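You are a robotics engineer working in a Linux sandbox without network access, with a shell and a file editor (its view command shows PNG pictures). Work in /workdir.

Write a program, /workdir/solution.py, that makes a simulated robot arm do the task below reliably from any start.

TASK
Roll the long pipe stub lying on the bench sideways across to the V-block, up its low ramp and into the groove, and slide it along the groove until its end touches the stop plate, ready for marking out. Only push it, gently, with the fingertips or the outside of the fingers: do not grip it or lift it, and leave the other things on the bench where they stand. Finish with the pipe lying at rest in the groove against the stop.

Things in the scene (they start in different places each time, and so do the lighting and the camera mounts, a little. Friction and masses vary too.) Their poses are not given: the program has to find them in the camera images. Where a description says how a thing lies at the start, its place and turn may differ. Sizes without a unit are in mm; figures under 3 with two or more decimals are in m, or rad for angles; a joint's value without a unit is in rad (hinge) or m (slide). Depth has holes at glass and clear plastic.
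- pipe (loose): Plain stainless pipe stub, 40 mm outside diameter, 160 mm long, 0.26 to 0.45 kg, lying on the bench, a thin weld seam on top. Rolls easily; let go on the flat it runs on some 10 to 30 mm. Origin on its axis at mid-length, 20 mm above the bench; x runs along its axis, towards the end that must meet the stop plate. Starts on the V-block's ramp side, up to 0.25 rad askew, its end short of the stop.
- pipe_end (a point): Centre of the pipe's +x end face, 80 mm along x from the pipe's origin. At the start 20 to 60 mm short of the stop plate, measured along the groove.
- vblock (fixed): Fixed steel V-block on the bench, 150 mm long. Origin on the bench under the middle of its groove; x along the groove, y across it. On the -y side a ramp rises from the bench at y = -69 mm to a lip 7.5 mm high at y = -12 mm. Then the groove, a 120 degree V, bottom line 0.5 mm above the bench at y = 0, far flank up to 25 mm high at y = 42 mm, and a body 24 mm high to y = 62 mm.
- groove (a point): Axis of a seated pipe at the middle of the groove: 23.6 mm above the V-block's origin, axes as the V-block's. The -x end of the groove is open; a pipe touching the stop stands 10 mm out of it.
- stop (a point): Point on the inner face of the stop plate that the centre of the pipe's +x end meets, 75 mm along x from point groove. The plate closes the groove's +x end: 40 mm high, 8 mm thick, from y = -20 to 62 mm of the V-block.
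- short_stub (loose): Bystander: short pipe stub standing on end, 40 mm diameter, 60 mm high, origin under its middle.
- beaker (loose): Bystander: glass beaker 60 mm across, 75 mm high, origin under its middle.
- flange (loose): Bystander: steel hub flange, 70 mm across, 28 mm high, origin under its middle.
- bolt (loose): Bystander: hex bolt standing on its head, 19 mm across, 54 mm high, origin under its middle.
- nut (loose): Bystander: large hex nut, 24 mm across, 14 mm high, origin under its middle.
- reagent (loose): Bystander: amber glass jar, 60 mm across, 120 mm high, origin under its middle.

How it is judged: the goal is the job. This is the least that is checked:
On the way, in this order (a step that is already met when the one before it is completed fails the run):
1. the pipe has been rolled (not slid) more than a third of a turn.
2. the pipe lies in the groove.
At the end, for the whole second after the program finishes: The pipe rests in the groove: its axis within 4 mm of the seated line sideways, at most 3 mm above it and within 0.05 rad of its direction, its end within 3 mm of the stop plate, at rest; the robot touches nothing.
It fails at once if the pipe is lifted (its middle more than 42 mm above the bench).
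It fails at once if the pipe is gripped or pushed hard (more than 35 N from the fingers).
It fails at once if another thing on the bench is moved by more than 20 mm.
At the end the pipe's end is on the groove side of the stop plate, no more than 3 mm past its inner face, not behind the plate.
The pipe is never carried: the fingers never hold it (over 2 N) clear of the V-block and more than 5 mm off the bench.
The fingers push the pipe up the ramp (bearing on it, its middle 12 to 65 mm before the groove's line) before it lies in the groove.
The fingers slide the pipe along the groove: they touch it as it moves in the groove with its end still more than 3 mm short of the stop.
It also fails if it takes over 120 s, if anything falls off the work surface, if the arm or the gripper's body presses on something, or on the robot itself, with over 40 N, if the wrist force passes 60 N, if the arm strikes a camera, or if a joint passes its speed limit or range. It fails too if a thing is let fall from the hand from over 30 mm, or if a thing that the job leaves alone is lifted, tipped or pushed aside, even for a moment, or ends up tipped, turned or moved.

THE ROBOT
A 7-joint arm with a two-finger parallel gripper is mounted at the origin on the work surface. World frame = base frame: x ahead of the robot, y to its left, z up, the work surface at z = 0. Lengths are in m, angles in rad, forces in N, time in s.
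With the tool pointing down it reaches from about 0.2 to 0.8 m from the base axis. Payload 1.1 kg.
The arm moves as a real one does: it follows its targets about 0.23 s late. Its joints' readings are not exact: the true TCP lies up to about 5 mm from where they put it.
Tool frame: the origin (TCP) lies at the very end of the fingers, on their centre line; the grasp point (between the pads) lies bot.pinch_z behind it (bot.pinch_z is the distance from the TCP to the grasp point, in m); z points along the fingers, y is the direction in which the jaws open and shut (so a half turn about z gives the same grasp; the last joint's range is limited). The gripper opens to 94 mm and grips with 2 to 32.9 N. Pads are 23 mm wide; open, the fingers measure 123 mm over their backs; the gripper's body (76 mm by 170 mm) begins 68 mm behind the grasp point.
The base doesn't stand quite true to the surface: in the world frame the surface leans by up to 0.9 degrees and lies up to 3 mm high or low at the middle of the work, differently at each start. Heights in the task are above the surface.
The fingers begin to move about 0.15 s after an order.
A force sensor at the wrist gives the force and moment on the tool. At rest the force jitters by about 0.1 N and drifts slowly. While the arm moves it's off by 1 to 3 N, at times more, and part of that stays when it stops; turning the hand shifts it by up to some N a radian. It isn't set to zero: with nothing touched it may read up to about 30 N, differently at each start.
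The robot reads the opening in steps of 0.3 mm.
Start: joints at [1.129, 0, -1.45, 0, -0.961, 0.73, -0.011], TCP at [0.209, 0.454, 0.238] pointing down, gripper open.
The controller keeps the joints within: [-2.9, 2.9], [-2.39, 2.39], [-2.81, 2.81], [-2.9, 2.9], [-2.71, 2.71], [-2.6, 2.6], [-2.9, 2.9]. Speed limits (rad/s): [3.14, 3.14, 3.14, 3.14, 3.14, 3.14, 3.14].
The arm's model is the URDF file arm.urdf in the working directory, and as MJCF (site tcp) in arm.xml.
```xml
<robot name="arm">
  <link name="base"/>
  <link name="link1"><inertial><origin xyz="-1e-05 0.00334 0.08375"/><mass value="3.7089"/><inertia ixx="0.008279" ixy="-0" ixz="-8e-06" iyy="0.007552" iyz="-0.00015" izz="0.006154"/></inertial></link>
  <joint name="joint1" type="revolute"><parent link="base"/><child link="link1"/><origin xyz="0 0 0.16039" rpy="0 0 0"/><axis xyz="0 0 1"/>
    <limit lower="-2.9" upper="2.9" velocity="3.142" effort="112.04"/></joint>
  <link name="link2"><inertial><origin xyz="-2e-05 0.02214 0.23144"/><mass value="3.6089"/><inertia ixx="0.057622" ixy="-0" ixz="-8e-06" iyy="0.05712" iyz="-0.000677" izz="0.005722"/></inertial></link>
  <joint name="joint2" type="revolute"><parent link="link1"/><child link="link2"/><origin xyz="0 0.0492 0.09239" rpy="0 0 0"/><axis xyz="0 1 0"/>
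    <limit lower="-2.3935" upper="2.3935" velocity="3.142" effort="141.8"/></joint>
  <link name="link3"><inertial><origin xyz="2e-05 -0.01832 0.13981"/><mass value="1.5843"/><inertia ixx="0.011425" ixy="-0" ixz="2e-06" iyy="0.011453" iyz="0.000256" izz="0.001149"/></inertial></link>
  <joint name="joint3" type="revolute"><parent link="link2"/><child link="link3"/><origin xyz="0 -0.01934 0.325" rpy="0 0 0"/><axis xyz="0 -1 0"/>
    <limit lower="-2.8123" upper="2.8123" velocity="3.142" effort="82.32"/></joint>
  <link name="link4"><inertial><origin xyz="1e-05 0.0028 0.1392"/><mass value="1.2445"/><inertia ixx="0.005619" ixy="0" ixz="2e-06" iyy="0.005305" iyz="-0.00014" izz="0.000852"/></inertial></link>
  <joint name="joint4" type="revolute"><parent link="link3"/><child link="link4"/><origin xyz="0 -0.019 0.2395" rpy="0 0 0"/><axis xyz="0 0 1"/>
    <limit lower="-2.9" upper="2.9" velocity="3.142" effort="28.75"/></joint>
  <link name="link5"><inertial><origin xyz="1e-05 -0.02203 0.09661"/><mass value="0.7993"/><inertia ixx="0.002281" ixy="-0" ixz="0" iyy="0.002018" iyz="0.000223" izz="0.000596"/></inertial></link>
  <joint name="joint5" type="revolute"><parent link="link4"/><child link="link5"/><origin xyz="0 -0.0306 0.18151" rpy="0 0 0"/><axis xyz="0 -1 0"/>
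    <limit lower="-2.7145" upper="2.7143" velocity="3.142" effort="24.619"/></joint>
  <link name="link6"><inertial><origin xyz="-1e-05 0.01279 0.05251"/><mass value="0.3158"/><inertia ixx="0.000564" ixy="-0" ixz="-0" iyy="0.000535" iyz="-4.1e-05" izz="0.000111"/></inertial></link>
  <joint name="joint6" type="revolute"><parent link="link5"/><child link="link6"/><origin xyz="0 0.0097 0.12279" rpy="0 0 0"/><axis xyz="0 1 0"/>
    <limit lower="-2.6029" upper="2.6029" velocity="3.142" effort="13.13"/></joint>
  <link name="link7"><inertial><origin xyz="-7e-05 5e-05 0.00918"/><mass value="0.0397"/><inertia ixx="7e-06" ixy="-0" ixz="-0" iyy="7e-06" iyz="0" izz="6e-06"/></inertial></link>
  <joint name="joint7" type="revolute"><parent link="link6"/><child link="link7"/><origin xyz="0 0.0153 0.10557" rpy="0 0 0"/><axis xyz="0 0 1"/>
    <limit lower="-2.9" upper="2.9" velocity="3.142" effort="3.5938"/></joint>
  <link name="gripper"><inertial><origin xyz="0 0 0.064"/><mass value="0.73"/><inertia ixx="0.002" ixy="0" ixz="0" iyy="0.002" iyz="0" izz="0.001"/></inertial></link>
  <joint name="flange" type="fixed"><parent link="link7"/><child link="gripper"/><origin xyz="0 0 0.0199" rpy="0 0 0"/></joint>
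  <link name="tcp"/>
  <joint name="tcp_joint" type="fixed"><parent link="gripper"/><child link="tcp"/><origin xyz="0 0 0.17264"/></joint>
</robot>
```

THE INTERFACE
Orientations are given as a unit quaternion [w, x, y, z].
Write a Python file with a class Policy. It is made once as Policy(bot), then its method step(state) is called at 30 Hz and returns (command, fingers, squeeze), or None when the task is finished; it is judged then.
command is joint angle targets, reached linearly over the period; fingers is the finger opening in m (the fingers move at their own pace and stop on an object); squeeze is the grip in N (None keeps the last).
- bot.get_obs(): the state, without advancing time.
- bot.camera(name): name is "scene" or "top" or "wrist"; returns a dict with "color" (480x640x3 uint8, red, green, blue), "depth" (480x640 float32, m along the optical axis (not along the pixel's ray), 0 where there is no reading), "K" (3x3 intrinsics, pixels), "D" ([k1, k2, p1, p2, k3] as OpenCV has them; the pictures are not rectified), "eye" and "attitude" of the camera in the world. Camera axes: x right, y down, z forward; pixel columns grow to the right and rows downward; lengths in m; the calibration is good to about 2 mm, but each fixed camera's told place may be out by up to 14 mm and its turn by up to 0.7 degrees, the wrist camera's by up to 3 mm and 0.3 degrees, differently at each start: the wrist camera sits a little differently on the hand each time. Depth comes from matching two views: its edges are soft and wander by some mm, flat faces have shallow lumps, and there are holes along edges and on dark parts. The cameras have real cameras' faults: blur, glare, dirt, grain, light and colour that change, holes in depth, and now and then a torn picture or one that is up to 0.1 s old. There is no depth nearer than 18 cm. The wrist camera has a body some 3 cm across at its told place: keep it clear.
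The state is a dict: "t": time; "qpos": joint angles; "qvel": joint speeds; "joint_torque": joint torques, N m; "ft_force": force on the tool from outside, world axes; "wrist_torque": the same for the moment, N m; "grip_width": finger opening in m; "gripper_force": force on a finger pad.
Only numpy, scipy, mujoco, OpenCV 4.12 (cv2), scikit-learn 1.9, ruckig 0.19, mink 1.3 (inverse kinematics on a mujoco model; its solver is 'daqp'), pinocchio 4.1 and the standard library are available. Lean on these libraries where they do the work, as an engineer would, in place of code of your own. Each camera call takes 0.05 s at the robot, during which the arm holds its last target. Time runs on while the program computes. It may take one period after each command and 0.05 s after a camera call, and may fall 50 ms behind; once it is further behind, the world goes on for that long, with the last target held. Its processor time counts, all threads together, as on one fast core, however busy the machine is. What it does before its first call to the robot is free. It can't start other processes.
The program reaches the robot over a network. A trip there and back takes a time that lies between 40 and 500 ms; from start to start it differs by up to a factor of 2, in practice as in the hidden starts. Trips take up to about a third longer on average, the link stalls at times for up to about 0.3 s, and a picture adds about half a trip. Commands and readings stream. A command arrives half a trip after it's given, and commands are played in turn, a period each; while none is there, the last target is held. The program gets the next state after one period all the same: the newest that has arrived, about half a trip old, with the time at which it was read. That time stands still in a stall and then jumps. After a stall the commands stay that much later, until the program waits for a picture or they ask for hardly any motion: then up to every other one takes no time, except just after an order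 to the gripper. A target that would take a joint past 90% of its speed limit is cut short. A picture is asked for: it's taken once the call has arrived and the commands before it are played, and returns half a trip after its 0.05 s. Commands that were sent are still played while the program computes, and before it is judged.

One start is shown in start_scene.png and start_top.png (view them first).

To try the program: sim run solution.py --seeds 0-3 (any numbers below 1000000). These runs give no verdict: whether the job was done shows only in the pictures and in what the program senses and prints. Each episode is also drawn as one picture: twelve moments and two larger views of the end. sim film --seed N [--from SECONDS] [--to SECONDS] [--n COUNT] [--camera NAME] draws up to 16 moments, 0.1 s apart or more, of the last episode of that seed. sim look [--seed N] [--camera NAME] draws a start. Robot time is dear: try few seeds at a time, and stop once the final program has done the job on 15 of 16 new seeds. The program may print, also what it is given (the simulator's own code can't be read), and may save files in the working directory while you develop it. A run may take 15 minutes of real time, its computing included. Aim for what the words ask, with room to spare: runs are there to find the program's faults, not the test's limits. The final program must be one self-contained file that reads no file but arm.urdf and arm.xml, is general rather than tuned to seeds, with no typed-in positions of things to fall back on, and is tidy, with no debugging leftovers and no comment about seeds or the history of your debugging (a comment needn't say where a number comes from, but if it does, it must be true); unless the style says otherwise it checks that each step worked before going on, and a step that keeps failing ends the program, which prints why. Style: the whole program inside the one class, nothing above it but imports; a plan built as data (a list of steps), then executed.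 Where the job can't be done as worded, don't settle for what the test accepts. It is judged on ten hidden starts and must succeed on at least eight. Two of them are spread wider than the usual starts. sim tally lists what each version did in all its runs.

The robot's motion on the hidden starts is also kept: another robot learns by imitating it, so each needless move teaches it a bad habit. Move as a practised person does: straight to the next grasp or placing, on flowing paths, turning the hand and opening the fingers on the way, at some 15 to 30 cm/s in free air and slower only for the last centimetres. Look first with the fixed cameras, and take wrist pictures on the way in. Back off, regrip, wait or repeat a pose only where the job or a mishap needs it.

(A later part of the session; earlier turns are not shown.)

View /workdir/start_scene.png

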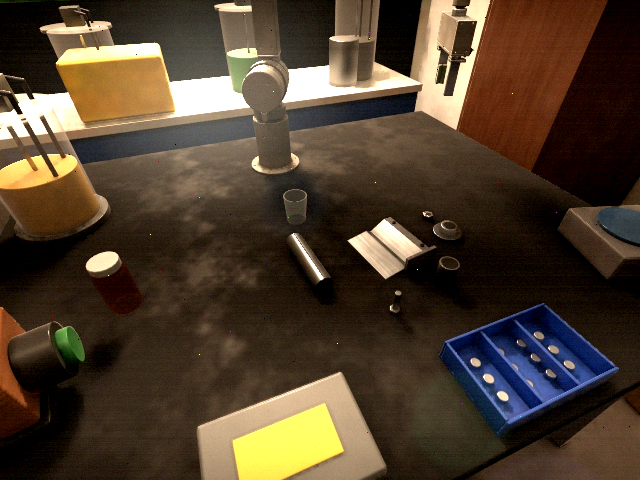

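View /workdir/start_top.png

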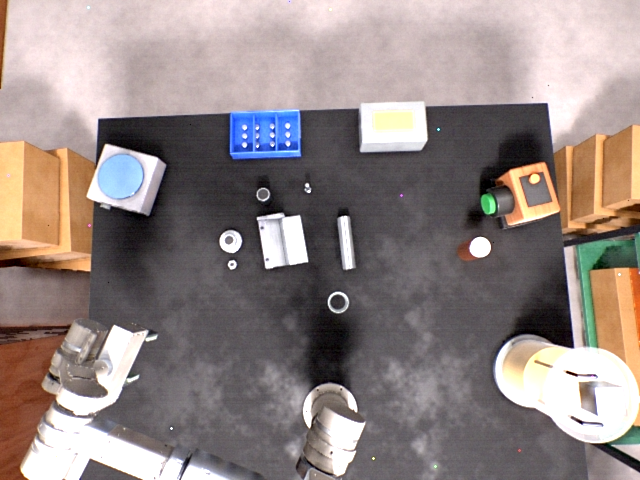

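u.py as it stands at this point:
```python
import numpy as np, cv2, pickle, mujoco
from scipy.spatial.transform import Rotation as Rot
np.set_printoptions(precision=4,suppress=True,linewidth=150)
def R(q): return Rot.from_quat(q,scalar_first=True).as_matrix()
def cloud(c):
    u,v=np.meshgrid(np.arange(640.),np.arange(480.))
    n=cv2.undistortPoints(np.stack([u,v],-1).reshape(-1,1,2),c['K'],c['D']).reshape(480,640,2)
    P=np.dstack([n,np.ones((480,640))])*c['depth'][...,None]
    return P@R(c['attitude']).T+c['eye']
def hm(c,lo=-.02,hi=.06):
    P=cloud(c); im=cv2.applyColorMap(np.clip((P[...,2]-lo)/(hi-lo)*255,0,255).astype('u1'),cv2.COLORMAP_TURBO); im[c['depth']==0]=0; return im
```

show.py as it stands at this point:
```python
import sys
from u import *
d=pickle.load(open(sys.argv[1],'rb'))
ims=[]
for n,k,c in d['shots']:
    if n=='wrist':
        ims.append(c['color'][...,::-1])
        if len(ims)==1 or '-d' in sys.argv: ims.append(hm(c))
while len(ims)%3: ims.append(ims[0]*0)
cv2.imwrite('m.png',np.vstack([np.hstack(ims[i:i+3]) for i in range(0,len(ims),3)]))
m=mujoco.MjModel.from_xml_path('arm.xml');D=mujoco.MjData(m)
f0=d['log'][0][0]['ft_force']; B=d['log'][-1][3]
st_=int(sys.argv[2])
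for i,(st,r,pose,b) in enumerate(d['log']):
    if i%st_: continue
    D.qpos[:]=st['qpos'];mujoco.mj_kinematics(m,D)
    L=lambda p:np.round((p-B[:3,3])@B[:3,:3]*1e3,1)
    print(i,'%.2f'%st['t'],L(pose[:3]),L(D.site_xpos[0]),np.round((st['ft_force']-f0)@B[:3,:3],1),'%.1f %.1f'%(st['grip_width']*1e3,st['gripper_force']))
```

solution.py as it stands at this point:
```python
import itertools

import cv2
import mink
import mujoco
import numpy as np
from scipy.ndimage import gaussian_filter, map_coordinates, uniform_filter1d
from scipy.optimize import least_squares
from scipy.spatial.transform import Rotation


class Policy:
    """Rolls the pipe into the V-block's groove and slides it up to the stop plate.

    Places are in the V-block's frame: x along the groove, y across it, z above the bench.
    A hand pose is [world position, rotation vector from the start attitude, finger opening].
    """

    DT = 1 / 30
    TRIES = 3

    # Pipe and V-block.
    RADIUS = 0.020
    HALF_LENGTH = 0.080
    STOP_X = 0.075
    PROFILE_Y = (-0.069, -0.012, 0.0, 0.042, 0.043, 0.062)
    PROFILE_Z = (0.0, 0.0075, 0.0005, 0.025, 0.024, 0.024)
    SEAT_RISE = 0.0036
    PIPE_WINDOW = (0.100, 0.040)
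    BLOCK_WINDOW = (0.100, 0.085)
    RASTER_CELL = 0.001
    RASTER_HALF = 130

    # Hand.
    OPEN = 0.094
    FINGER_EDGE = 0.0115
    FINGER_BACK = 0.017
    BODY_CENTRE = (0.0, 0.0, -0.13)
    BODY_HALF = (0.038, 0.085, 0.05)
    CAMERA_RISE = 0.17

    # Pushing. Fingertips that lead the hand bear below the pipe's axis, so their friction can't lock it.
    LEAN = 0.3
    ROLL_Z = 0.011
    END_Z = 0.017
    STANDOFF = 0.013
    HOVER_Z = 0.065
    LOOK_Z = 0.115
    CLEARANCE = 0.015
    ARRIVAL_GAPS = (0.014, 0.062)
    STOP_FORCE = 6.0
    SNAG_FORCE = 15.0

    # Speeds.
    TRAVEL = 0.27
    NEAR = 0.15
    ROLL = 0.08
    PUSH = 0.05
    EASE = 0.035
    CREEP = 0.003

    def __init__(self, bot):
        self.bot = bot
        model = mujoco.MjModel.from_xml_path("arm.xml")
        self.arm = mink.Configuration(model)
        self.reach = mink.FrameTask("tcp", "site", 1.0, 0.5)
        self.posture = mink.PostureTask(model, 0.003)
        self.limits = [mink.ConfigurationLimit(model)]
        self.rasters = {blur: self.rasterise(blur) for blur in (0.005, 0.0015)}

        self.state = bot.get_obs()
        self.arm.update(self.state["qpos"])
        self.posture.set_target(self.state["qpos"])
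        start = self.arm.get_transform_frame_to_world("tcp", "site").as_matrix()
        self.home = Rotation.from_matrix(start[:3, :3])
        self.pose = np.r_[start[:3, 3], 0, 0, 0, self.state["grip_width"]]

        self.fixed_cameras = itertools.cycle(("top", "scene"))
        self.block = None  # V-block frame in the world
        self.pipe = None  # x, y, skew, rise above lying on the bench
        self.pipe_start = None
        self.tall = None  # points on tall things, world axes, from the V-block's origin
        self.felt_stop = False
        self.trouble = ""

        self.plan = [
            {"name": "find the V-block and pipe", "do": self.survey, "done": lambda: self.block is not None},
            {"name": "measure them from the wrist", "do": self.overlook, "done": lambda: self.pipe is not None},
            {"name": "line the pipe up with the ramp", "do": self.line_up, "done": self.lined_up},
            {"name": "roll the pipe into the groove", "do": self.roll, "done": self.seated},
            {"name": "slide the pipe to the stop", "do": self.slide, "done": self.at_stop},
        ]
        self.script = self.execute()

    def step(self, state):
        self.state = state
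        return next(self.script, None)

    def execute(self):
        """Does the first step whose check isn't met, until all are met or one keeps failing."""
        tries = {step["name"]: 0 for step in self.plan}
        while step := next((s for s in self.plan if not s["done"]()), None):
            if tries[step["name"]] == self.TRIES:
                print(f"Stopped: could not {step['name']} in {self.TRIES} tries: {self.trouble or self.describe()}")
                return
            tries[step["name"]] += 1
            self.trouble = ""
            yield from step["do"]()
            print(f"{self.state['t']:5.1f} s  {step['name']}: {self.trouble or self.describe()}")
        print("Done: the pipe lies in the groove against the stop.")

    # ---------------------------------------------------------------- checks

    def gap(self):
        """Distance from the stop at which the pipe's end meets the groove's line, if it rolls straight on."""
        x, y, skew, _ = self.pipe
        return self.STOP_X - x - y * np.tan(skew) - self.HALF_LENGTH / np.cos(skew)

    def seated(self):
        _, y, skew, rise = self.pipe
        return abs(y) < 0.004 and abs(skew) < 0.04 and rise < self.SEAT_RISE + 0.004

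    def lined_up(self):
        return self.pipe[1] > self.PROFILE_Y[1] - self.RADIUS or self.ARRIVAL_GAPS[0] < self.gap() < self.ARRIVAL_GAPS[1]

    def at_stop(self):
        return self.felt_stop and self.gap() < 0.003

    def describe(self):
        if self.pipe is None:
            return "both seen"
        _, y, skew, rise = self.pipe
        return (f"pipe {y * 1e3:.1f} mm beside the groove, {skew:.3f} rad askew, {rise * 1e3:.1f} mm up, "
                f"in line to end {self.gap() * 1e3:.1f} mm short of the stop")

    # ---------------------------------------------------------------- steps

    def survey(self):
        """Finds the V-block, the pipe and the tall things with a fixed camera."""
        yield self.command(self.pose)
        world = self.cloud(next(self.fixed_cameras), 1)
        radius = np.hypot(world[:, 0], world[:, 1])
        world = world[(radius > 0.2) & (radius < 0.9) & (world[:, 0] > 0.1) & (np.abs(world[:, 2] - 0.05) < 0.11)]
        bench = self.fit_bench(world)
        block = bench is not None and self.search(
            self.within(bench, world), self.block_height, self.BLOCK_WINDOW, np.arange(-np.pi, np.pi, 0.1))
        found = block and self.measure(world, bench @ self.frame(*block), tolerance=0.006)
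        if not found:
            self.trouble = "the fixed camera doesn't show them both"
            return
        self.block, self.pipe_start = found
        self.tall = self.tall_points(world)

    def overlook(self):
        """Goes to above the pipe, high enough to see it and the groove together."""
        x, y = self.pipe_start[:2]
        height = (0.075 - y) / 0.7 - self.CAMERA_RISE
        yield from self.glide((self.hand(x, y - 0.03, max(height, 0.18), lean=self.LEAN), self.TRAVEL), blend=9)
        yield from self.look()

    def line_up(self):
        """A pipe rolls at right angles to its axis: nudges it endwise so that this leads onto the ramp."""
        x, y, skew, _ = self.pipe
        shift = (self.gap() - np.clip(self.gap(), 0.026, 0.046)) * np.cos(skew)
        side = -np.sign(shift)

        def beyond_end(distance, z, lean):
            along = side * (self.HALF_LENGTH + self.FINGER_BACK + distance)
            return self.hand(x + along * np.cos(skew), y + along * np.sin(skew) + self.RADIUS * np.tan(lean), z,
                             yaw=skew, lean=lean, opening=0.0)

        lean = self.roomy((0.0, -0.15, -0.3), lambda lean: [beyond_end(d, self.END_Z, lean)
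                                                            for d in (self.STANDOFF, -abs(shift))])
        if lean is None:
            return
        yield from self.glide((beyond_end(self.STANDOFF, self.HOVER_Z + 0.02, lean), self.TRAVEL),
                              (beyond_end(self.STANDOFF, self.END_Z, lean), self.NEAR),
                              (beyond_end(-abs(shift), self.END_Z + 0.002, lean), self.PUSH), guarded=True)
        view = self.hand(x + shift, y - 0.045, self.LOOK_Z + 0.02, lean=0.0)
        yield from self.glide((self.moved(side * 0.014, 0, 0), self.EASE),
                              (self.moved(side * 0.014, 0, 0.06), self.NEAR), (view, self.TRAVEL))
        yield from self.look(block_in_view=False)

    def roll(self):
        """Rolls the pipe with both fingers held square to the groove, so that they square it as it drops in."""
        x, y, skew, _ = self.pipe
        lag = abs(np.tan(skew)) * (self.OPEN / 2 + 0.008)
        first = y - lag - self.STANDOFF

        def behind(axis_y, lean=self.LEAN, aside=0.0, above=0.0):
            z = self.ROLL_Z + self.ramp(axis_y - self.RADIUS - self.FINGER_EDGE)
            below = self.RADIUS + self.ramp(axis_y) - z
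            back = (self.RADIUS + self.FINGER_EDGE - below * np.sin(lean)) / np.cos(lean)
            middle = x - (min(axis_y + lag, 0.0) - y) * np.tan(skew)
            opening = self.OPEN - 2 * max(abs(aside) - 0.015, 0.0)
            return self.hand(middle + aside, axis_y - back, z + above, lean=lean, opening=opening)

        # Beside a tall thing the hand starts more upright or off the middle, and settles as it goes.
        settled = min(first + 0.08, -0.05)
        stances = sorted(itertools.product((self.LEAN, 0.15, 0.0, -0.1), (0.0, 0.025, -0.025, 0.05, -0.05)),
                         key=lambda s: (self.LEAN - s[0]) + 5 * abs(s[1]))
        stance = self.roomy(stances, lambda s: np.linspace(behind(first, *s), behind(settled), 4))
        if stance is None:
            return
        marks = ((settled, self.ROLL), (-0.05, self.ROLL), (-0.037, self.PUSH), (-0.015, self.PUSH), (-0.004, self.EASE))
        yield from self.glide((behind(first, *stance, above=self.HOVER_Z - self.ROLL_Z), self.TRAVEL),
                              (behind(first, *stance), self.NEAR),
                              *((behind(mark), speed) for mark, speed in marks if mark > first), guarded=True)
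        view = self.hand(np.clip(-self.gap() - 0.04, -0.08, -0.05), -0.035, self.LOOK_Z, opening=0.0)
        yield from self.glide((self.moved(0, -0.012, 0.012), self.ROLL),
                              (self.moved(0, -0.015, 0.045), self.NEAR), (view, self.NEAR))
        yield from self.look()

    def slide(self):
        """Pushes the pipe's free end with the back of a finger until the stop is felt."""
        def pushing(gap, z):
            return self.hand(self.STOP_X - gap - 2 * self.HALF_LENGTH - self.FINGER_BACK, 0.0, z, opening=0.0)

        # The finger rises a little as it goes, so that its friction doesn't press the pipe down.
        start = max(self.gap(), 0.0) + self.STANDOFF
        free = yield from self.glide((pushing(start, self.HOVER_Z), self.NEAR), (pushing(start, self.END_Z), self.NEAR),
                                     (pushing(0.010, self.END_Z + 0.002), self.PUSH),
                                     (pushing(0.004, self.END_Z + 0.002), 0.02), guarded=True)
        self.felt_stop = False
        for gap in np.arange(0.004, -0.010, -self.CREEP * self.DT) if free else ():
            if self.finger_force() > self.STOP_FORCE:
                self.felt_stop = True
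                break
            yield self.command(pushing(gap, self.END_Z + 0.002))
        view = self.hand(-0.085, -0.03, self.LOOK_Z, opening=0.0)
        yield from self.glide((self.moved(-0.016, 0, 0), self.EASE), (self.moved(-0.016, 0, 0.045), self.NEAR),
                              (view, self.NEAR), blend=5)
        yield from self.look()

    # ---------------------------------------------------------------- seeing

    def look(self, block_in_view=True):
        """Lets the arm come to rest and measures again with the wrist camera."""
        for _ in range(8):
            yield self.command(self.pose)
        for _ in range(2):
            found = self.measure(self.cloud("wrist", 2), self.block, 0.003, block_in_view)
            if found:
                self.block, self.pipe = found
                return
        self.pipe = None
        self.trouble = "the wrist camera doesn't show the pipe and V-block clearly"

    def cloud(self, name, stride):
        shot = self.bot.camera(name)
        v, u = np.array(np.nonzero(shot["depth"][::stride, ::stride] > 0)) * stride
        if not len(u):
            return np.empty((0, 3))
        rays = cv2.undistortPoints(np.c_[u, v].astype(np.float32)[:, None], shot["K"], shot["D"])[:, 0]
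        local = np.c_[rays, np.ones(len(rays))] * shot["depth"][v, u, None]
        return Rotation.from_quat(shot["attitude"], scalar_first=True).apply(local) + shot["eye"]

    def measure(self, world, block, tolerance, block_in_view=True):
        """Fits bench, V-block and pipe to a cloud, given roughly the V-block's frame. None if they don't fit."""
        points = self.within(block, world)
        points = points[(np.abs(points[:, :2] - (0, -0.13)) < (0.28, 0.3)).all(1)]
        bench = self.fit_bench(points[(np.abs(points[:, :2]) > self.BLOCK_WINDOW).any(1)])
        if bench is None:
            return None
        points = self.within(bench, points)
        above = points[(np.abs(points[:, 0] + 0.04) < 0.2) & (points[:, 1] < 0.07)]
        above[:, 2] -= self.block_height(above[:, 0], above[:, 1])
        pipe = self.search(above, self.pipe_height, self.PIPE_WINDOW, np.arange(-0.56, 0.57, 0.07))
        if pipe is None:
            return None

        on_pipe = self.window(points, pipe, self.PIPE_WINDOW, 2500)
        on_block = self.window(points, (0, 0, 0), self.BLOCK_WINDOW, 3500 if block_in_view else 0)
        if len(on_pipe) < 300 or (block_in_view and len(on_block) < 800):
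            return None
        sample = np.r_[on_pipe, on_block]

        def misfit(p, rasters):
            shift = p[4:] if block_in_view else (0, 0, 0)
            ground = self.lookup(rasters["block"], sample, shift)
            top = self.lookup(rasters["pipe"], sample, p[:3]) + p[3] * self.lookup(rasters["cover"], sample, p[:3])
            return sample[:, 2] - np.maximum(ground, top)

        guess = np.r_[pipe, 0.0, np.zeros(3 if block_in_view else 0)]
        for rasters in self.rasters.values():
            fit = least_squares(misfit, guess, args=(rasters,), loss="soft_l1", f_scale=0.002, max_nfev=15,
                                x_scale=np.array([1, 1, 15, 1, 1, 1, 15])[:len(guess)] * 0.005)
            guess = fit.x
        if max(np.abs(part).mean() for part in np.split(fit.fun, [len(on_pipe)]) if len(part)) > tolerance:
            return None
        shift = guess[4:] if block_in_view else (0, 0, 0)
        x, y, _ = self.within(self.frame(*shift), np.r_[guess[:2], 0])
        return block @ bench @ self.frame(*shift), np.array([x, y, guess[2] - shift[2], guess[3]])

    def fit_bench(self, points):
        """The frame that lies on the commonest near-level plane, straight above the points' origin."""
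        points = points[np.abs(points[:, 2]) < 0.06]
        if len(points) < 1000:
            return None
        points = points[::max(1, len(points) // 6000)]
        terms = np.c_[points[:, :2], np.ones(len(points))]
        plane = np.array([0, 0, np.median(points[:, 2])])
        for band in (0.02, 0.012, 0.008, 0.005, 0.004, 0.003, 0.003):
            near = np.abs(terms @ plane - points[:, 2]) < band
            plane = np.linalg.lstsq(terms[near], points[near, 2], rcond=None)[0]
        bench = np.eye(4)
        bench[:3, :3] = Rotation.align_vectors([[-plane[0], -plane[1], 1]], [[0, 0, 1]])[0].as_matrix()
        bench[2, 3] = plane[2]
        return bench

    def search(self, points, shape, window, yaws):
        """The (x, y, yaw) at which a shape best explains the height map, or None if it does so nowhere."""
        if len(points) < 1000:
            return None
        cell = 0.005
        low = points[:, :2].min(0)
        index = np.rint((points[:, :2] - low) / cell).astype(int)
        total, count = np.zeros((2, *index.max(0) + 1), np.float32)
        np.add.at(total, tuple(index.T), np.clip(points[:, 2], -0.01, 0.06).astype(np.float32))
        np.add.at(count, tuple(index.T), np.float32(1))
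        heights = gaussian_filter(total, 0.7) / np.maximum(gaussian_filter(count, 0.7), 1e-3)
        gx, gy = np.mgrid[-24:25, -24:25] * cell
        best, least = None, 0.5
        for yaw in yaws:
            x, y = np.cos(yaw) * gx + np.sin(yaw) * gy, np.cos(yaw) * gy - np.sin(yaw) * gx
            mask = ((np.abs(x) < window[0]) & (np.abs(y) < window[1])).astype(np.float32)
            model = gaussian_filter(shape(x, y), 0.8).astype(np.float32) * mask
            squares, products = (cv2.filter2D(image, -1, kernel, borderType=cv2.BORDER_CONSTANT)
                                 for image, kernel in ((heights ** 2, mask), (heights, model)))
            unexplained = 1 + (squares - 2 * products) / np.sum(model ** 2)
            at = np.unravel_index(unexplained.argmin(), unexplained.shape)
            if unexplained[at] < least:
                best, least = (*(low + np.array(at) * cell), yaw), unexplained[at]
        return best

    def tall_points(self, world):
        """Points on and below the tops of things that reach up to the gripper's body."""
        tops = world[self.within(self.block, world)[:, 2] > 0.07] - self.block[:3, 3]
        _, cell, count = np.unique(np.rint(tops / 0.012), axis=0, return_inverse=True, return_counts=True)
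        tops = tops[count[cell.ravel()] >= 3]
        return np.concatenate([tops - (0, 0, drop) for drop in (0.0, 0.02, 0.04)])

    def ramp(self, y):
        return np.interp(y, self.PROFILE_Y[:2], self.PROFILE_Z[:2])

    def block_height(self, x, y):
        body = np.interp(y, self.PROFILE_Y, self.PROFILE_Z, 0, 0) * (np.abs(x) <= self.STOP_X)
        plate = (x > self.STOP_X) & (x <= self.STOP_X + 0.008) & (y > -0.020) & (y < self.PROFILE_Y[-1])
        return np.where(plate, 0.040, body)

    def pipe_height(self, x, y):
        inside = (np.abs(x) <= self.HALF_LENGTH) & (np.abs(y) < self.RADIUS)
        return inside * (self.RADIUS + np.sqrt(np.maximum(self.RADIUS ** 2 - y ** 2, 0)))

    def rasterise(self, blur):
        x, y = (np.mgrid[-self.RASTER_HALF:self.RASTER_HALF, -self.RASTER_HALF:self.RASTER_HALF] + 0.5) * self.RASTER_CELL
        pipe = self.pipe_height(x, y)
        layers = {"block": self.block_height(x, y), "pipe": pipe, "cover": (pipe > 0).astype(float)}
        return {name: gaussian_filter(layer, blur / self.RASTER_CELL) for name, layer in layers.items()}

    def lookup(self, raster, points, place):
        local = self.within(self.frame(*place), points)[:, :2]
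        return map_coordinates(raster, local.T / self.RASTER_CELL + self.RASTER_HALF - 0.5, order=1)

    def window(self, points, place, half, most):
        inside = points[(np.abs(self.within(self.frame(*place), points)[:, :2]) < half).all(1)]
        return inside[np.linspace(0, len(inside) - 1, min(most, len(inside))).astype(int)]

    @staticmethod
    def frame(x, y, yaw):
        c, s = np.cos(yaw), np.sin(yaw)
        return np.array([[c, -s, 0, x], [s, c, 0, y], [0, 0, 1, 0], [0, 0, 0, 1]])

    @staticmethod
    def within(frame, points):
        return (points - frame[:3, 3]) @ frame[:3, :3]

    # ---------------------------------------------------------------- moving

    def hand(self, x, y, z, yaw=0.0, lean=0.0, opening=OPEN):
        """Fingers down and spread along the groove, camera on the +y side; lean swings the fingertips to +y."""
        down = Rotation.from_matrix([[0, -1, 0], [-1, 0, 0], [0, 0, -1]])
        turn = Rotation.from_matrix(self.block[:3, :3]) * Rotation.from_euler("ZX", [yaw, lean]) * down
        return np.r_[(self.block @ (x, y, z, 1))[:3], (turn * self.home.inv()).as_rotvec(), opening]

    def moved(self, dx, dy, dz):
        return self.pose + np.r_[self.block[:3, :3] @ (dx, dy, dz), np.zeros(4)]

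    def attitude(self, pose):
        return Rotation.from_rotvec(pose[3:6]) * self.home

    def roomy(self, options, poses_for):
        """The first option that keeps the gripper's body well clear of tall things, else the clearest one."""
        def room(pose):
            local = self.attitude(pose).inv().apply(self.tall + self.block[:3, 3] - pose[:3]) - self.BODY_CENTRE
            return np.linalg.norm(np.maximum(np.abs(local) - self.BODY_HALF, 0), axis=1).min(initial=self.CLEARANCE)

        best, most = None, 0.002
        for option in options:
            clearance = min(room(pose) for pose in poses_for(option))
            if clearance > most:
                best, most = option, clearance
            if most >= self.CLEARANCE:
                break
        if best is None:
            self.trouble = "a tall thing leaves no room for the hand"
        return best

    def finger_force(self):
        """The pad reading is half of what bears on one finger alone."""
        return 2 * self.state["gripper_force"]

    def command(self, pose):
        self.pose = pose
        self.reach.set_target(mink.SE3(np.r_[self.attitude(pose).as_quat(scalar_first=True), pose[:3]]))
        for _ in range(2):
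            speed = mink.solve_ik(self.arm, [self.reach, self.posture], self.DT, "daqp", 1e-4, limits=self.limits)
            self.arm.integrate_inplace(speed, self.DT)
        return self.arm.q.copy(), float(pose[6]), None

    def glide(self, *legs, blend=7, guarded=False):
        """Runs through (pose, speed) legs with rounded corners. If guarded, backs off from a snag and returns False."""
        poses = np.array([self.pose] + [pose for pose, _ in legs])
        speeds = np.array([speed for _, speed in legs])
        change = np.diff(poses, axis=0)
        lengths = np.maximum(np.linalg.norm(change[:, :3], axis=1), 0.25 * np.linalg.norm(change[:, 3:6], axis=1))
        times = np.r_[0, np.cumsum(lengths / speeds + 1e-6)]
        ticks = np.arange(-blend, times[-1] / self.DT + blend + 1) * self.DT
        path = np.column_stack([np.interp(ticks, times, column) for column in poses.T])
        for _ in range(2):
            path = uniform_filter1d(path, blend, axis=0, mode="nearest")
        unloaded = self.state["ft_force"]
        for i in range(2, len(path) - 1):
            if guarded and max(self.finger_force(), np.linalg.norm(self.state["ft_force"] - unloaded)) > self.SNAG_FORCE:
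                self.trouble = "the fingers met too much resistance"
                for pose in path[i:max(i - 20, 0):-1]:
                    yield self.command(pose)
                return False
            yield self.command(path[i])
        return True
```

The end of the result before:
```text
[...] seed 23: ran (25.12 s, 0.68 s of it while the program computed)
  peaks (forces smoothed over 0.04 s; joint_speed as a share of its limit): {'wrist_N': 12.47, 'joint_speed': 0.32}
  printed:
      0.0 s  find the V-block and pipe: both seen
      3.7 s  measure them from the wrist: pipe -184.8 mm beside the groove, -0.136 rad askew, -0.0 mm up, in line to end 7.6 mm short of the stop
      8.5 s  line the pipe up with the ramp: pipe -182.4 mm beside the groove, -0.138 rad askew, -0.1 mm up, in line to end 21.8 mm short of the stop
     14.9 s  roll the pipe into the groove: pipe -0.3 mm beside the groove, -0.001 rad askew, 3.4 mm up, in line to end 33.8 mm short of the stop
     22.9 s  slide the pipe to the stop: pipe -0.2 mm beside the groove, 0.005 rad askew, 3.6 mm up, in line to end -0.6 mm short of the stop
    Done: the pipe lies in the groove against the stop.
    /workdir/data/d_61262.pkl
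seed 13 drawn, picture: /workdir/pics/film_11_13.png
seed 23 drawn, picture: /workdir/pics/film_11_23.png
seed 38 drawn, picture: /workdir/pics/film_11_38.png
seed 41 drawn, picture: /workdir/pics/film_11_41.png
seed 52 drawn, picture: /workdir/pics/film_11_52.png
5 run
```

```bash
cd /workdir; cat > st.py <<'E'
import sys
from u import *
m=mujoco.MjModel.from_xml_path('arm.xml');D=mujoco.MjData(m)
for f in sys.argv[1:]:
    d=pickle.load(open(f,'rb')); L=d['log']; ks=[k for n,k,c in d['shots'] if n=='wrist']
    B=L[ks[-2]+2][3]; P=[]
    for st,*_ in L:
        D.qpos[:]=st['qpos'];mujoco.mj_kinematics(m,D); P.append((D.site_xpos[0]-B[:3,3])@B[:3,:3]*1e3)
    P=np.array(P); g=np.array([l[0]['gripper_force'] for l in L])*2; F=np.array([l[0]['ft_force'] for l in L]); F=np.linalg.norm(F-F[0],axis=1)
    s=slice(ks[-3],ks[-2]); i=ks[-2]+g[ks[-2]:].argmax()
    print(f,'roll minz %.1f maxpad %.1f maxF %.1f | stop at x %.1f pad %.1f F %.1f slide pad %.1f'%(P[s,2].min(),g[s].max(),F[s].max(),P[i,0],g[i],F[i],g[i-30]), 'dz normal',[np.round((L[k+2][3][:3,3]-B[:3,3])*1e3,1) for k in ks[:-1]])
E
python st.py data/d_*; sim film --seed 38 --from 5 --to 9 --n 8 --camera scene
```

View /workdir/pics/film_11_38.png

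```text
data/d_12714.pkl roll minz 9.1 maxpad 4.7 maxF 7.5 | stop at x -101.3 pad 9.1 F 10.3 slide pad 2.2 dz normal [array([ 1.3, -0.4,  0.5]), array([ 1.3, -0.4,  0.9]), array([0., 0., 0.])]
data/d_14167.pkl roll minz 8.2 maxpad 3.7 maxF 4.0 | stop at x -99.5 pad 9.2 F 11.0 slide pad 2.0 dz normal [array([ 1. ,  1. , -0.8]), array([ 1. ,  1. , -0.1]), array([0., 0., 0.])]
data/d_15720.pkl roll minz 8.4 maxpad 1.9 maxF 4.4 | stop at x -101.0 pad 9.9 F 11.1 slide pad 2.2 dz normal [array([1.4, 0.8, 0. ]), array([1.4, 0.8, 0.1]), array([0., 0., 0.])]
data/d_20303.pkl roll minz 9.1 maxpad 2.9 maxF 4.1 | stop at x -99.6 pad 9.2 F 11.6 slide pad 1.9 dz normal [array([0.9, 1.3, 1.9]), array([0., 0., 0.])]
data/d_20691.pkl roll minz 7.0 maxpad 3.4 maxF 5.4 | stop at x -99.3 pad 9.9 F 11.6 slide pad 2.7 dz normal [array([ 2.4, -1.5,  0.4]), array([0., 0., 0.])]
data/d_56120.pkl roll minz 6.6 maxpad 2.6 maxF 3.5 | stop at x -100.7 pad 12.0 F 14.5 slide pad 3.1 dz normal [array([ 2.1,  0.2, -0.5]), array([0., 0., 0.])]
data/d_61262.pkl roll minz 8.5 maxpad 1.6 maxF 2.2 | stop at x -100.2 pad 10.7 F 13.1 slide pad 1.3 dz normal [array([ 1.4, -0.8, -0.7]), array([ 1.4, -0.8, -0.2]), array([0., 0., 0.])]
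picture: /workdir/pics/part_0_38.png
```

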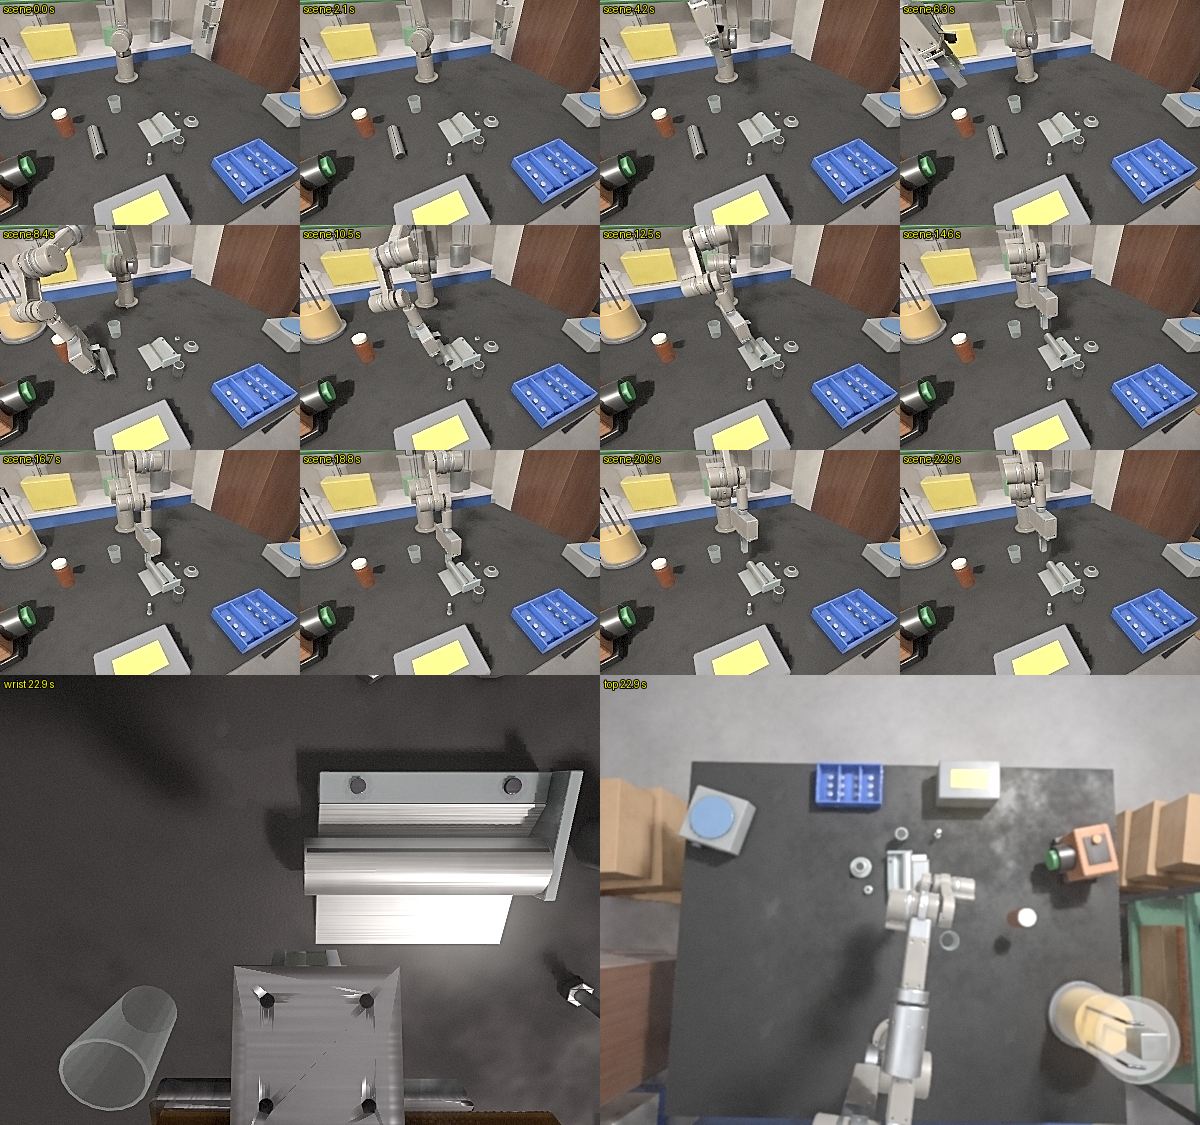

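```bash
cd /workdir; python show.py data/d_56120.pkl 4 | sed -n 36,62p; echo; python show.py data/d_12714.pkl 3 | sed -n 72,128p
python - <<'E'
from u import *
import solution
d=pickle.load(open('data/d_56120.pkl','rb'))
class B:
    def get_obs(s): return d['log'][0][0]
    def camera(s,n): return d['shots'][0][2]
p=solution.Policy(B()); list(p.survey()); O=d['log'][150][3][:3,3]
m=mujoco.MjModel.from_xml_path('arm.xml');D=mujoco.MjData(m);c=[]
for st,*_ in d['log'][100:]:
    D.qpos[:]=st['qpos'];mujoco.mj_kinematics(m,D)
    l=(p.tall+O-D.site_xpos[0])@D.site_xmat[0].reshape(3,3)-p.BODY_CENTRE
    c.append(np.linalg.norm(np.maximum(abs(l)-p.BODY_HALF,0),axis=1).min())
print(min(c),np.argmin(c)+100)
E
```

View /workdir/pics/part_0_38.png

```text
140 6.29 [  -9.  -301.8  164.1] [ -17.5 -291.8  311.5] [-0.1 -0.5  1. ] 93.1 0.0
144 6.42 [  -6.4 -304.5  128.3] [ -15.8 -292.   292.3] [ 0.2 -0.5  0.6] 91.5 0.0
148 6.56 [  -3.9 -307.1   93.3] [ -14.1 -294.6  260.7] [-0.1 -0.7 -0.2] 88.9 0.0
152 6.68 [  -2.3 -308.9   63.2] [ -11.8 -297.4  229.4] [-0.1  0.3 -1. ] 86.0 0.0
156 6.82 [  -1.8 -309.3   40.2] [  -9.4 -300.3  194.2] [-0.1  1.  -1. ] 83.5 0.0
160 6.94 [  -2.2 -308.3   22.2] [  -7.  -303.1  160.9] [-0.3 -0.2 -0.5] 80.6 0.0
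164 7.08 [  -3.8 -303.1   12.3] [  -4.7 -306.   123.6] [ 0.  -0.4  0.3] 77.7 0.0
168 7.22 [  -6.7 -294.    10.3] [  -3.4 -308.9   90.6] [0.3 0.7 0.3] 75.4 0.0
172 7.36 [  -9.9 -283.8   10.3] [  -3.1 -310.5   60.4] [-0.1 -0.1  0.4] 74.2 0.0
176 7.49 [ -13.1 -273.6   10.3] [  -3.3 -310.9   38.1] [ 0.2 -1.   0.5] 74.2 0.0
180 7.60 [ -16.3 -263.4   10.3] [  -3.9 -308.9   24.6] [ 0.6 -0.1 -0.7] 74.5 0.0
184 7.75 [ -19.5 -253.3   10.4] [  -6.1 -301.    11.6] [ 0.5  0.4 -0.9] 76.7 0.0
188 7.88 [ -22.7 -243.1   10.4] [  -8.4 -292.5    6.6] [ 1.  -0.5 -0.3] 79.0 0.0
192 8.02 [ -25.4 -232.8   10.4] [ -11.  -283.5    8.9] [ 0.4  0.7 -0.4] 81.5 0.0
196 8.14 [ -26.8 -222.4   10.4] [ -13.8 -273.9    9.8] [ 0.7 -0.7 -0.7] 84.1 0.1
200 8.28 [ -27.  -211.8   10.4] [ -16.6 -263.    10.3] [ 0.5 -0.   0.1] 86.3 0.1
204 8.42 [ -27.  -201.1   10.4] [ -19.9 -251.9   10.4] [-0.1 -0.4 -0.3] 89.2 0.1
208 8.55 [ -27.  -190.4   10.4] [ -22.9 -241.7   10.5] [-0.2 -0.1 -0.2] 91.5 0.1
212 8.68 [ -27.  -179.8   10.4] [ -24.9 -232.4   10.5] [-0.1  0.1  0.2] 93.1 0.1
216 8.82 [ -27.1 -169.1   10.4] [ -26.3 -221.4   10.5] [-0.7 -0.4  0.4] 94.1 0.1
220 8.95 [ -27.1 -158.4   10.5] [ -26.7 -210.7   10.5] [ 0.4 -0.3  0.1] 94.1 0.1
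224 9.08 [ -27.1 -147.8   10.5] [ -26.8 -200.    10.5] [ 0.1  0.5 -0.2] 94.1 0.1
228 9.21 [ -27.1 -137.1   10.5] [ -26.9 -190.    10.5] [ 0.4 -0.8  0.5] 94.1 0.1
232 9.36 [ -27.1 -126.4   10.5] [ -26.9 -178.    10.5] [ 0.1  0.1 -0.2] 94.1 0.1
236 9.48 [ -27.1 -115.8   10.5] [ -26.9 -168.    10.5] [ 0.6 -0.6 -0.1] 94.1 0.1
240 9.62 [ -27.2 -105.1   10.5] [ -27.  -156.7   10.5] [ 0.8 -0.8  0.4] 94.1 0.1
244 9.76 [-27.2 -94.4  10.5] [ -27.  -146.    10.5] [ 0.2 -1.2  0.7] 94.1 0.1

213 8.64 [ -75.6 -221.7  125.9] [ -75.4 -220.   135.4] [0.6 0.2 0. ] 94.1 0.0
216 8.73 [ -75.3 -223.8  108.8] [ -75.5 -220.1  135.5] [0.6 0.1 0.1] 94.1 0.0
219 8.83 [ -74.9 -226.3   86.6] [ -75.6 -220.2  135.4] [ 0.5 -0.2  0.1] 94.1 0.0
222 8.93 [ -74.7 -228.2   65.5] [ -75.7 -220.9  135.2] [-0.   0.3  0. ] 94.1 0.0
225 9.03 [ -74.6 -229.    48. ] [ -76.5 -223.2  133.1] [ 0.7  0.1 -0.1] 94.1 0.0
228 9.13 [ -74.5 -228.9   32.9] [ -76.3 -222.5  126.8] [ 0.1 -0.7  1.4] 94.1 0.0
231 9.23 [ -74.1 -227.4   20.9] [ -75.9 -223.7  112.3] [ 0.2 -0.3  0.3] 94.1 0.0
234 9.34 [ -73.1 -223.2   14. ] [ -76.2 -225.9   91.2] [-0.5 -0.8 -0.4] 94.1 0.0
237 9.43 [ -71.4 -216.6   11.9] [ -76.1 -228.1   73.5] [-0.3 -0.7 -0.1] 94.1 0.0
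240 9.53 [ -69.4 -208.9   11.7] [ -75.8 -229.8   56. ] [ 0.5 -2.1  0.2] 94.1 0.0
243 9.63 [ -67.4 -201.1   11.7] [ -75.1 -229.9   40.9] [-0.  -0.1  0. ] 94.1 0.0
246 9.73 [ -65.5 -193.4   11.7] [ -74.3 -227.9   28.5] [ 0.1 -0.2  0.7] 94.1 0.0
249 9.83 [ -63.5 -185.6   11.7] [ -73.4 -226.4   20. ] [ 0.5 -0.2 -0. ] 94.1 0.0
252 9.91 [ -61.5 -177.9   11.7] [ -72.2 -223.    16.3] [ 0.5 -0.6 -0.7] 94.1 0.0
255 10.04 [ -59.5 -170.1   11.7] [ -69.2 -213.1   13.6] [-0.4 -2.   1.4] 94.1 0.8
258 10.14 [ -57.6 -162.4   11.7] [ -67.3 -204.5   12.8] [ 0.9 -1.5  0.2] 94.1 0.2
261 10.23 [ -55.6 -154.6   11.8] [ -66.2 -196.    12.1] [ 0.7  0.4 -0.1] 94.1 0.0
264 10.32 [ -53.6 -146.9   11.8] [ -65.3 -189.    11.3] [-0.4 -0.4  0.1] 94.1 0.0
267 10.41 [ -51.7 -139.1   11.8] [ -64.5 -181.6   10.4] [ 0.1 -0.8 -0.1] 94.1 0.0
270 10.53 [ -49.7 -131.3   11.8] [ -63.7 -171.6    9.1] [-0.5 -0.5  0.5] 94.1 0.1
273 10.62 [ -47.8 -123.6   11.8] [ -61.4 -164.9    9.4] [ 0.5 -1.4  0.4] 94.1 0.2
276 10.72 [ -45.8 -115.8   11.8] [ -58.1 -157.9   10.5] [ 0.7 -0.1 -0.3] 94.1 0.0
279 10.83 [ -43.8 -108.1   11.8] [ -54.9 -148.9   11.1] [ 0.1 -0.3 -0.4] 94.1 0.1
282 10.93 [ -41.9 -100.3   11.8] [ -52.5 -141.3   11.5] [ 0.1 -0.7  0.6] 94.1 0.2
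285 11.03 [-39.9 -92.6  11.8] [ -50.4 -133.6   11.6] [-0.  -0.4  0. ] 94.1 0.1
288 11.12 [-38.1 -85.2  11.8] [ -48.6 -126.5   11.7] [ 0.  -0.7  0.1] 94.1 0.1
291 11.23 [-36.5 -78.7  11.8] [ -46.4 -118.1   11.7] [ 0.6 -0.8  0.3] 94.1 0.3
294 11.33 [-35.1 -73.2  11.9] [ -44.1 -110.6   11.8] [ 0.6 -1.2  0.9] 94.1 0.4
297 11.42 [-33.9 -68.3  12. ] [ -42.3 -104.1   12. ] [ 1.2 -1.9  0.9] 94.1 0.4
300 11.53 [-32.7 -63.5  12.3] [-40.3 -95.1  11.9] [ 0.3 -1.4  0.6] 94.1 0.5
303 11.64 [-31.5 -58.6  12.9] [-38.6 -87.5  11.7] [ 0.  -2.6  0.6] 94.1 0.9
306 11.73 [-30.2 -53.8  13.5] [-37.3 -81.5  11.7] [ 0.  -2.4  0.6] 94.1 1.5
309 11.83 [-29.1 -49.1  14.1] [-35.8 -75.3  11.8] [ 0.2 -1.6  0.1] 94.1 0.6
312 11.93 [-28.2 -44.7  14.7] [-34.6 -70.4  11.9] [ 0.4 -2.4  0.5] 94.1 0.8
315 12.03 [-27.8 -40.8  15.2] [-33.3 -65.5  12.2] [ 0.2 -2.2  0.3] 94.1 0.8
318 12.13 [-27.7 -37.4  15.7] [-31.9 -60.2  12.8] [ 0.3 -2.1  0.7] 94.1 0.8
321 12.23 [-27.6 -34.9  16. ] [-30.6 -55.5  13.3] [ 0.1 -2.   1.1] 94.1 0.8
324 12.33 [-27.6 -33.7  16.2] [-29.5 -50.8  13.9] [-0.  -2.2  0.6] 94.1 0.8
327 12.44 [-27.6 -33.4  16.2] [-28.5 -45.9  14.6] [ 0.1 -2.1  0.4] 94.1 0.8
330 12.53 [-27.6 -33.5  16.4] [-28.1 -42.2  15.2] [ 0.8 -1.6  0.7] 94.1 0.4
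333 12.63 [-27.6 -34.7  17.6] [-27.9 -38.   15.6] [ 0.2 -0.5 -0.2] 94.1 0.0
336 12.72 [-27.6 -37.8  21. ] [-27.9 -35.5  15.9] [ 0.   0.1 -0.1] 94.1 0.0
339 12.83 [-27.6 -42.   27.6] [-27.8 -33.8  16.2] [ 0.3 -0.5 -0.2] 94.1 0.0
342 12.91 [-27.6 -45.3  38. ] [-27.8 -33.2  16.3] [ 0.3 -0.5  0.1] 94.1 0.0
345 13.03 [-28.4 -46.9  50.9] [-27.5 -33.1  16.6] [ 0.1 -0.6  0.6] 94.1 0.0
348 13.13 [-31.2 -46.6  63.9] [-27.2 -33.   16.8] [ 0.2 -0.8  0.4] 94.1 0.0
351 13.22 [-36.3 -44.8  75.6] [-28.1 -33.1  17.7] [ 0.3  0.  -0.2] 94.1 0.0
354 13.33 [-42.6 -42.3  86.6] [-29.4 -36.3  24.2] [-0.3 -0.2 -0.4] 94.1 0.0
357 13.43 [-49.  -39.7  97.4] [-28.6 -40.9  34.8] [ 0.1 -1.2 -0.7] 93.4 0.0
360 13.53 [-54.6 -37.5 106.9] [-28.5 -45.1  47.6] [ 0.5 -0.2 -0.7] 90.5 0.0
363 13.63 [-58.3 -36.  113.1] [-29.4 -49.6  60.1] [ 0.8 -1.3 -1.5] 82.2 0.0
366 13.73 [-59.7 -35.4 115.5] [-33.6 -49.5  71.8] [ 1.  -0.1  0.6] 67.7 0.0
369 13.84 [-59.9 -35.4 115.8] [-39.7 -47.5  83.9] [ 1.1 -0.8  0.3] 48.8 0.0
372 13.93 [-59.9 -35.4 115.8] [-45.1 -45.2  93.6] [ 0.4 -0.3  0.4] 31.8 0.0
375 14.03 [-59.9 -35.4 115.8] [-50.1 -42.7 103.1] [0.6 0.3 0.2] 15.4 0.0
378 14.12 [-60.  -35.3 115.8] [-53.4 -40.8 109.5] [ 0.  -0.5  1. ] 5.5 0.0
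381 14.74 [-61.7 -34.7 114.9] [-59.9 -35.4 116. ] [ 0.6 -0.6 -0.1] 0.3 0.0
0.028357435816262988 198
```

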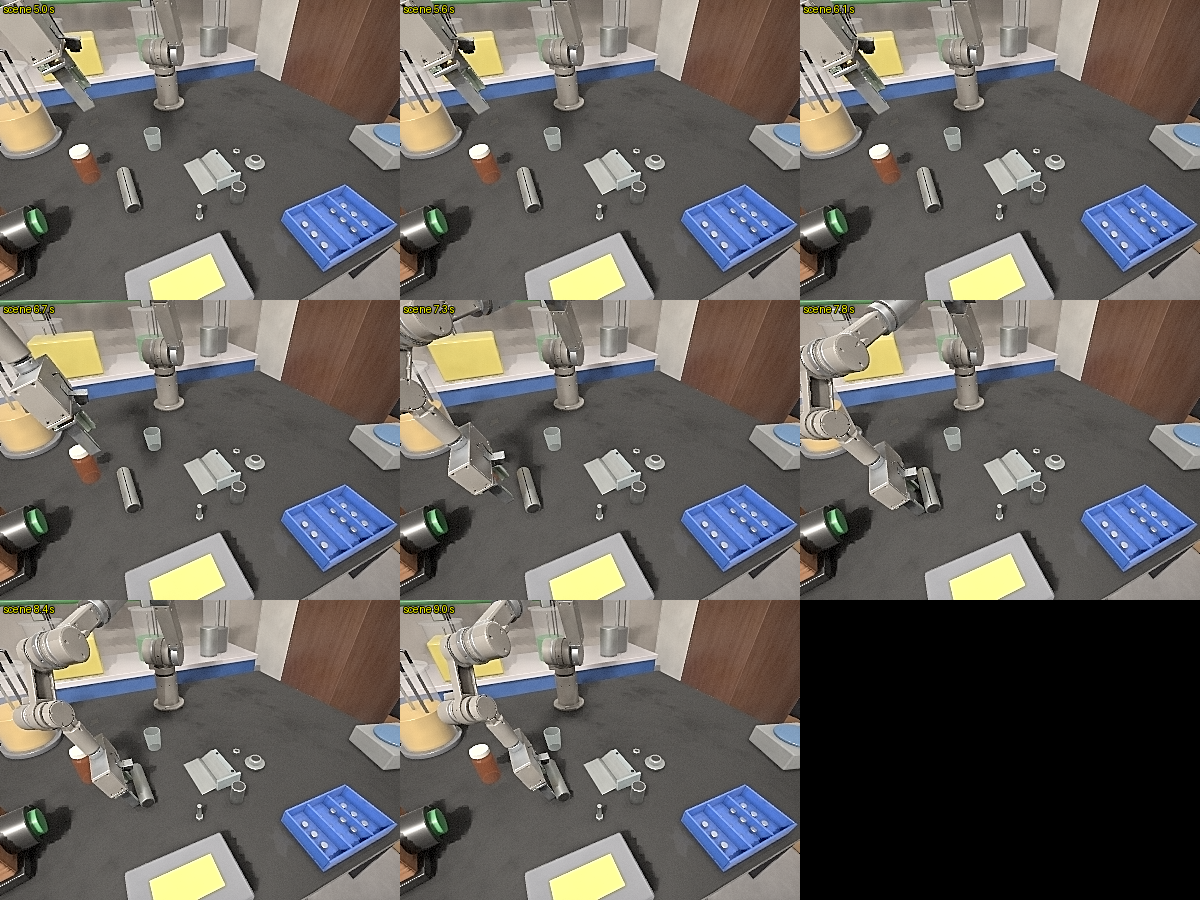

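```bash
cd /workdir; python - <<'E'
s=open('solution.py').read()
def r(a,b):
    global s
    assert s.count(a)==1,a
    s=s.replace(a,b)
r("FINGER_BACK = 0.017","FINGER_BACK = 0.0155")
r("    ARRIVAL_GAPS = (0.014, 0.062)\n","    ARRIVAL_GAPS = (0.010, 0.062)\n    AIMED_GAPS = (0.022, 0.050)\n")
r("np.clip(self.gap(), 0.026, 0.046)","np.clip(self.gap(), *self.AIMED_GAPS)")
r('''    def gap(self):
        """Distance from the stop at which the pipe's end meets the groove's line, if it rolls straight on."""
        x, y, skew, _ = self.pipe
        return self.STOP_X - x - y * np.tan(skew) - self.HALF_LENGTH / np.cos(skew)
''','''    def gap(self, at_y=0.0):
        """How far short of the stop the pipe's end will be when it has rolled straight on to at_y."""
        x, y, skew, _ = self.pipe
        return self.STOP_X - x + (at_y - y) * np.tan(skew) - self.HALF_LENGTH / np.cos(skew)
''')
r('''        return self.pipe[1] > self.PROFILE_Y[1] - self.RADIUS or self.ARRIVAL_GAPS[0] < self.gap() < self.ARRIVAL_GAPS[1]
''','''        """The pipe will meet the ramp with its middle on the block and then pass the stop plate, or has done so."""
        foot, lip = self.PROFILE_Y[:2]
        least, most = self.ARRIVAL_GAPS
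        return self.pipe[1] > lip - self.RADIUS or (self.gap() > least and self.gap(foot) < most)
''')
r('''print(f"{self.state['t']:5.1f} s  {step['name']}''','''print(f"{step['name']}''')
r("max(height, 0.18), lean=self.LEAN), self.TRAVEL), blend=9)","height, lean=self.LEAN), self.TRAVEL), blend=9)")
r("height = (0.075 - y) / 0.7 - self.CAMERA_RISE","height = np.clip((0.075 - y) / 0.7 - self.CAMERA_RISE, 0.18, 0.33)")
r('''                              (behind(first, *stance), self.NEAR),
''','''                              (behind(first, *stance, above=0.018), self.NEAR),
                              (behind(first, *stance, above=0.002), self.ROLL),
''')
r('''        for gap in np.arange(0.004, -0.010, -self.CREEP * self.DT) if free else ():
            if self.finger_force() > self.STOP_FORCE:
                self.felt_stop = True
                break
            yield self.command(pushing(gap, self.END_Z + 0.002))
''','''        if free:
            for gap in np.arange(0.003, -0.010, -self.CREEP * self.DT):
                if self.finger_force() > self.STOP_FORCE:
                    self.felt_stop = True
                    break
                yield self.command(pushing(gap, self.END_Z + 0.002))
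            else:
                self.trouble = "the stop wasn't felt"
''')
r("(pushing(0.004, self.END_Z + 0.002), 0.02)","(pushing(0.003, self.END_Z + 0.002), 0.02)")
r("for _ in range(8):","for _ in range(6):")
r('''        block = bench is not None and self.search(
            self.within(bench, world), self.block_height, self.BLOCK_WINDOW, np.arange(-np.pi, np.pi, 0.1))
        found = block and self.measure(world, bench @ self.frame(*block), tolerance=0.006)
''','''        found = None
        if bench is not None:
            yaws = np.arange(-np.pi, np.pi, 0.1)
            if block := self.search(self.within(bench, world), self.block_height, self.BLOCK_WINDOW, yaws):
                found = self.measure(world, bench @ self.frame(*block), tolerance=0.006)
''')
open('solution.py','w').write(s)
E
python - <<'E'
from u import *
import solution,glob
for i in (0,1):
  d=pickle.load(open(f'data/c{i}.pkl','rb'))
  class B:
    def get_obs(s): return d['obs']
    def camera(s,n): return d[n][0]
  p=solution.Policy(B())
  for k in range(2): list(p.survey()); print(p.trouble,p.pipe_start,p.block[:3,3])
# margins of the fit acceptance
import scipy.optimize as so
for f in glob.glob('data/d_*'):
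  d=pickle.load(open(f,'rb')); out=[]
  class B:
    def get_obs(s): return d['log'][0][0]
    def camera(s,n): return s.c
  def ls(*a,**k):
    global last; last=so.least_squares(*a,**k); return last
  solution.least_squares=ls
  b=B();p=solution.Policy(b)
  for j,(n,k,c) in enumerate(d['shots']):
    b.c=c
    if j==0: list(p.survey())
    else: p.block,p.pipe=p.measure(p.cloud('wrist',2),p.block,.003,not(j==2 and len(d['shots'])==5))
    out.append('%.1f/%.1f(%d)'%(abs(last.fun[:1400]).mean()*1e3,abs(last.fun[-1000:]).mean()*1e3,len(last.fun)))
  print(f,*out)
E
cat > fault.py <<'E'
import sys; sys.path.insert(0,'/workdir')
import solution, rec
class P(solution.Policy):
    n=0;m=0
    def finger_force(s):
        p=s.within(s.block,s.pose[:3])
        if s.n==0 and p[2]<0.02 and p[1]>-0.062: s.n=1; return 99
        if s.m==0 and p[2]<0.025 and abs(p[1])<0.005 and p[0]>-0.112: s.m=1; return 99
        return super().finger_force()
Policy=rec.wrap(P,'f')
E
sim run fault.py --seeds 60
```

```text
 [-0.0464 -0.2284 -0.0221 -0.0011] [ 0.5904  0.0999 -0.0065]
 [-0.0482 -0.2273 -0.0406 -0.0003] [ 0.6039  0.0791 -0.0061]
 [-0.0326 -0.1799  0.1265 -0.0011] [0.6091 0.1731 0.0065]
 [-0.0327 -0.1784  0.1195 -0.0005] [0.5956 0.169  0.0192]
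data/d_20303.pkl 3.5/2.6(5046) 1.0/0.8(6000) 1.4/0.9(6000) 1.7/0.8(6000)
data/d_15720.pkl 2.9/2.8(5048) 1.0/0.8(5799) 1.0/0.8(2500) 1.4/0.8(6000) 1.7/0.8(6000)
data/d_61262.pkl 3.1/2.7(5028) 0.8/0.7(6000) 1.3/0.8(2500) 1.1/0.7(6000) 1.7/0.8(6000)
data/d_20691.pkl 3.5/2.7(5000) 0.9/0.8(6000) 1.1/0.8(6000) 1.6/0.8(6000)
data/d_12714.pkl 3.1/2.7(5034) 0.9/0.7(6000) 1.2/0.8(2500) 1.3/0.7(6000) 1.6/0.8(6000)
data/d_56120.pkl 4.0/2.8(4973) 1.0/0.8(5941) 1.4/0.9(6000) 1.7/0.7(6000)
data/d_14167.pkl 2.9/2.7(4908) 0.8/0.6(6000) 1.2/0.7(2500) 1.3/0.7(6000) 1.7/0.8(6000)
seed 60: ran (39.87 s, 1.12 s of it while the program computed)
  peaks (forces smoothed over 0.04 s; joint_speed as a share of its limit): {'wrist_N': 13.35, 'joint_speed': 0.34}
  printed:
    find the V-block and pipe: both seen
    measure them from the wrist: pipe -215.5 mm beside the groove, 0.246 rad askew, -0.1 mm up, in line to end 79.3 mm short of the stop
    roll the pipe into the groove: the wrist camera doesn't show the pipe and V-block clearly
    measure them from the wrist: pipe -73.0 mm beside the groove, -0.003 rad askew, -0.2 mm up, in line to end 66.2 mm short of the stop
    line the pipe up with the ramp: pipe -75.5 mm beside the groove, -0.001 rad askew, 0.0 mm up, in line to end 49.3 mm short of the stop
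    roll the pipe into the groove: pipe -0.8 mm beside the groove, 0.003 rad askew, 3.5 mm up, in line to end 47.6 mm short of the stop
    slide the pipe to the stop: the fingers met too much resistance
    slide the pipe to the stop: pipe -0.0 mm beside the groove, 0.005 rad askew, 3.5 mm up, in line to end -0.3 mm short of the stop
    Done: the pipe lies in the groove against the stop.
    /workdir/data/f_39331.pkl
seed 60 drawn, picture: /workdir/pics/film_12_60.png
1 run
```

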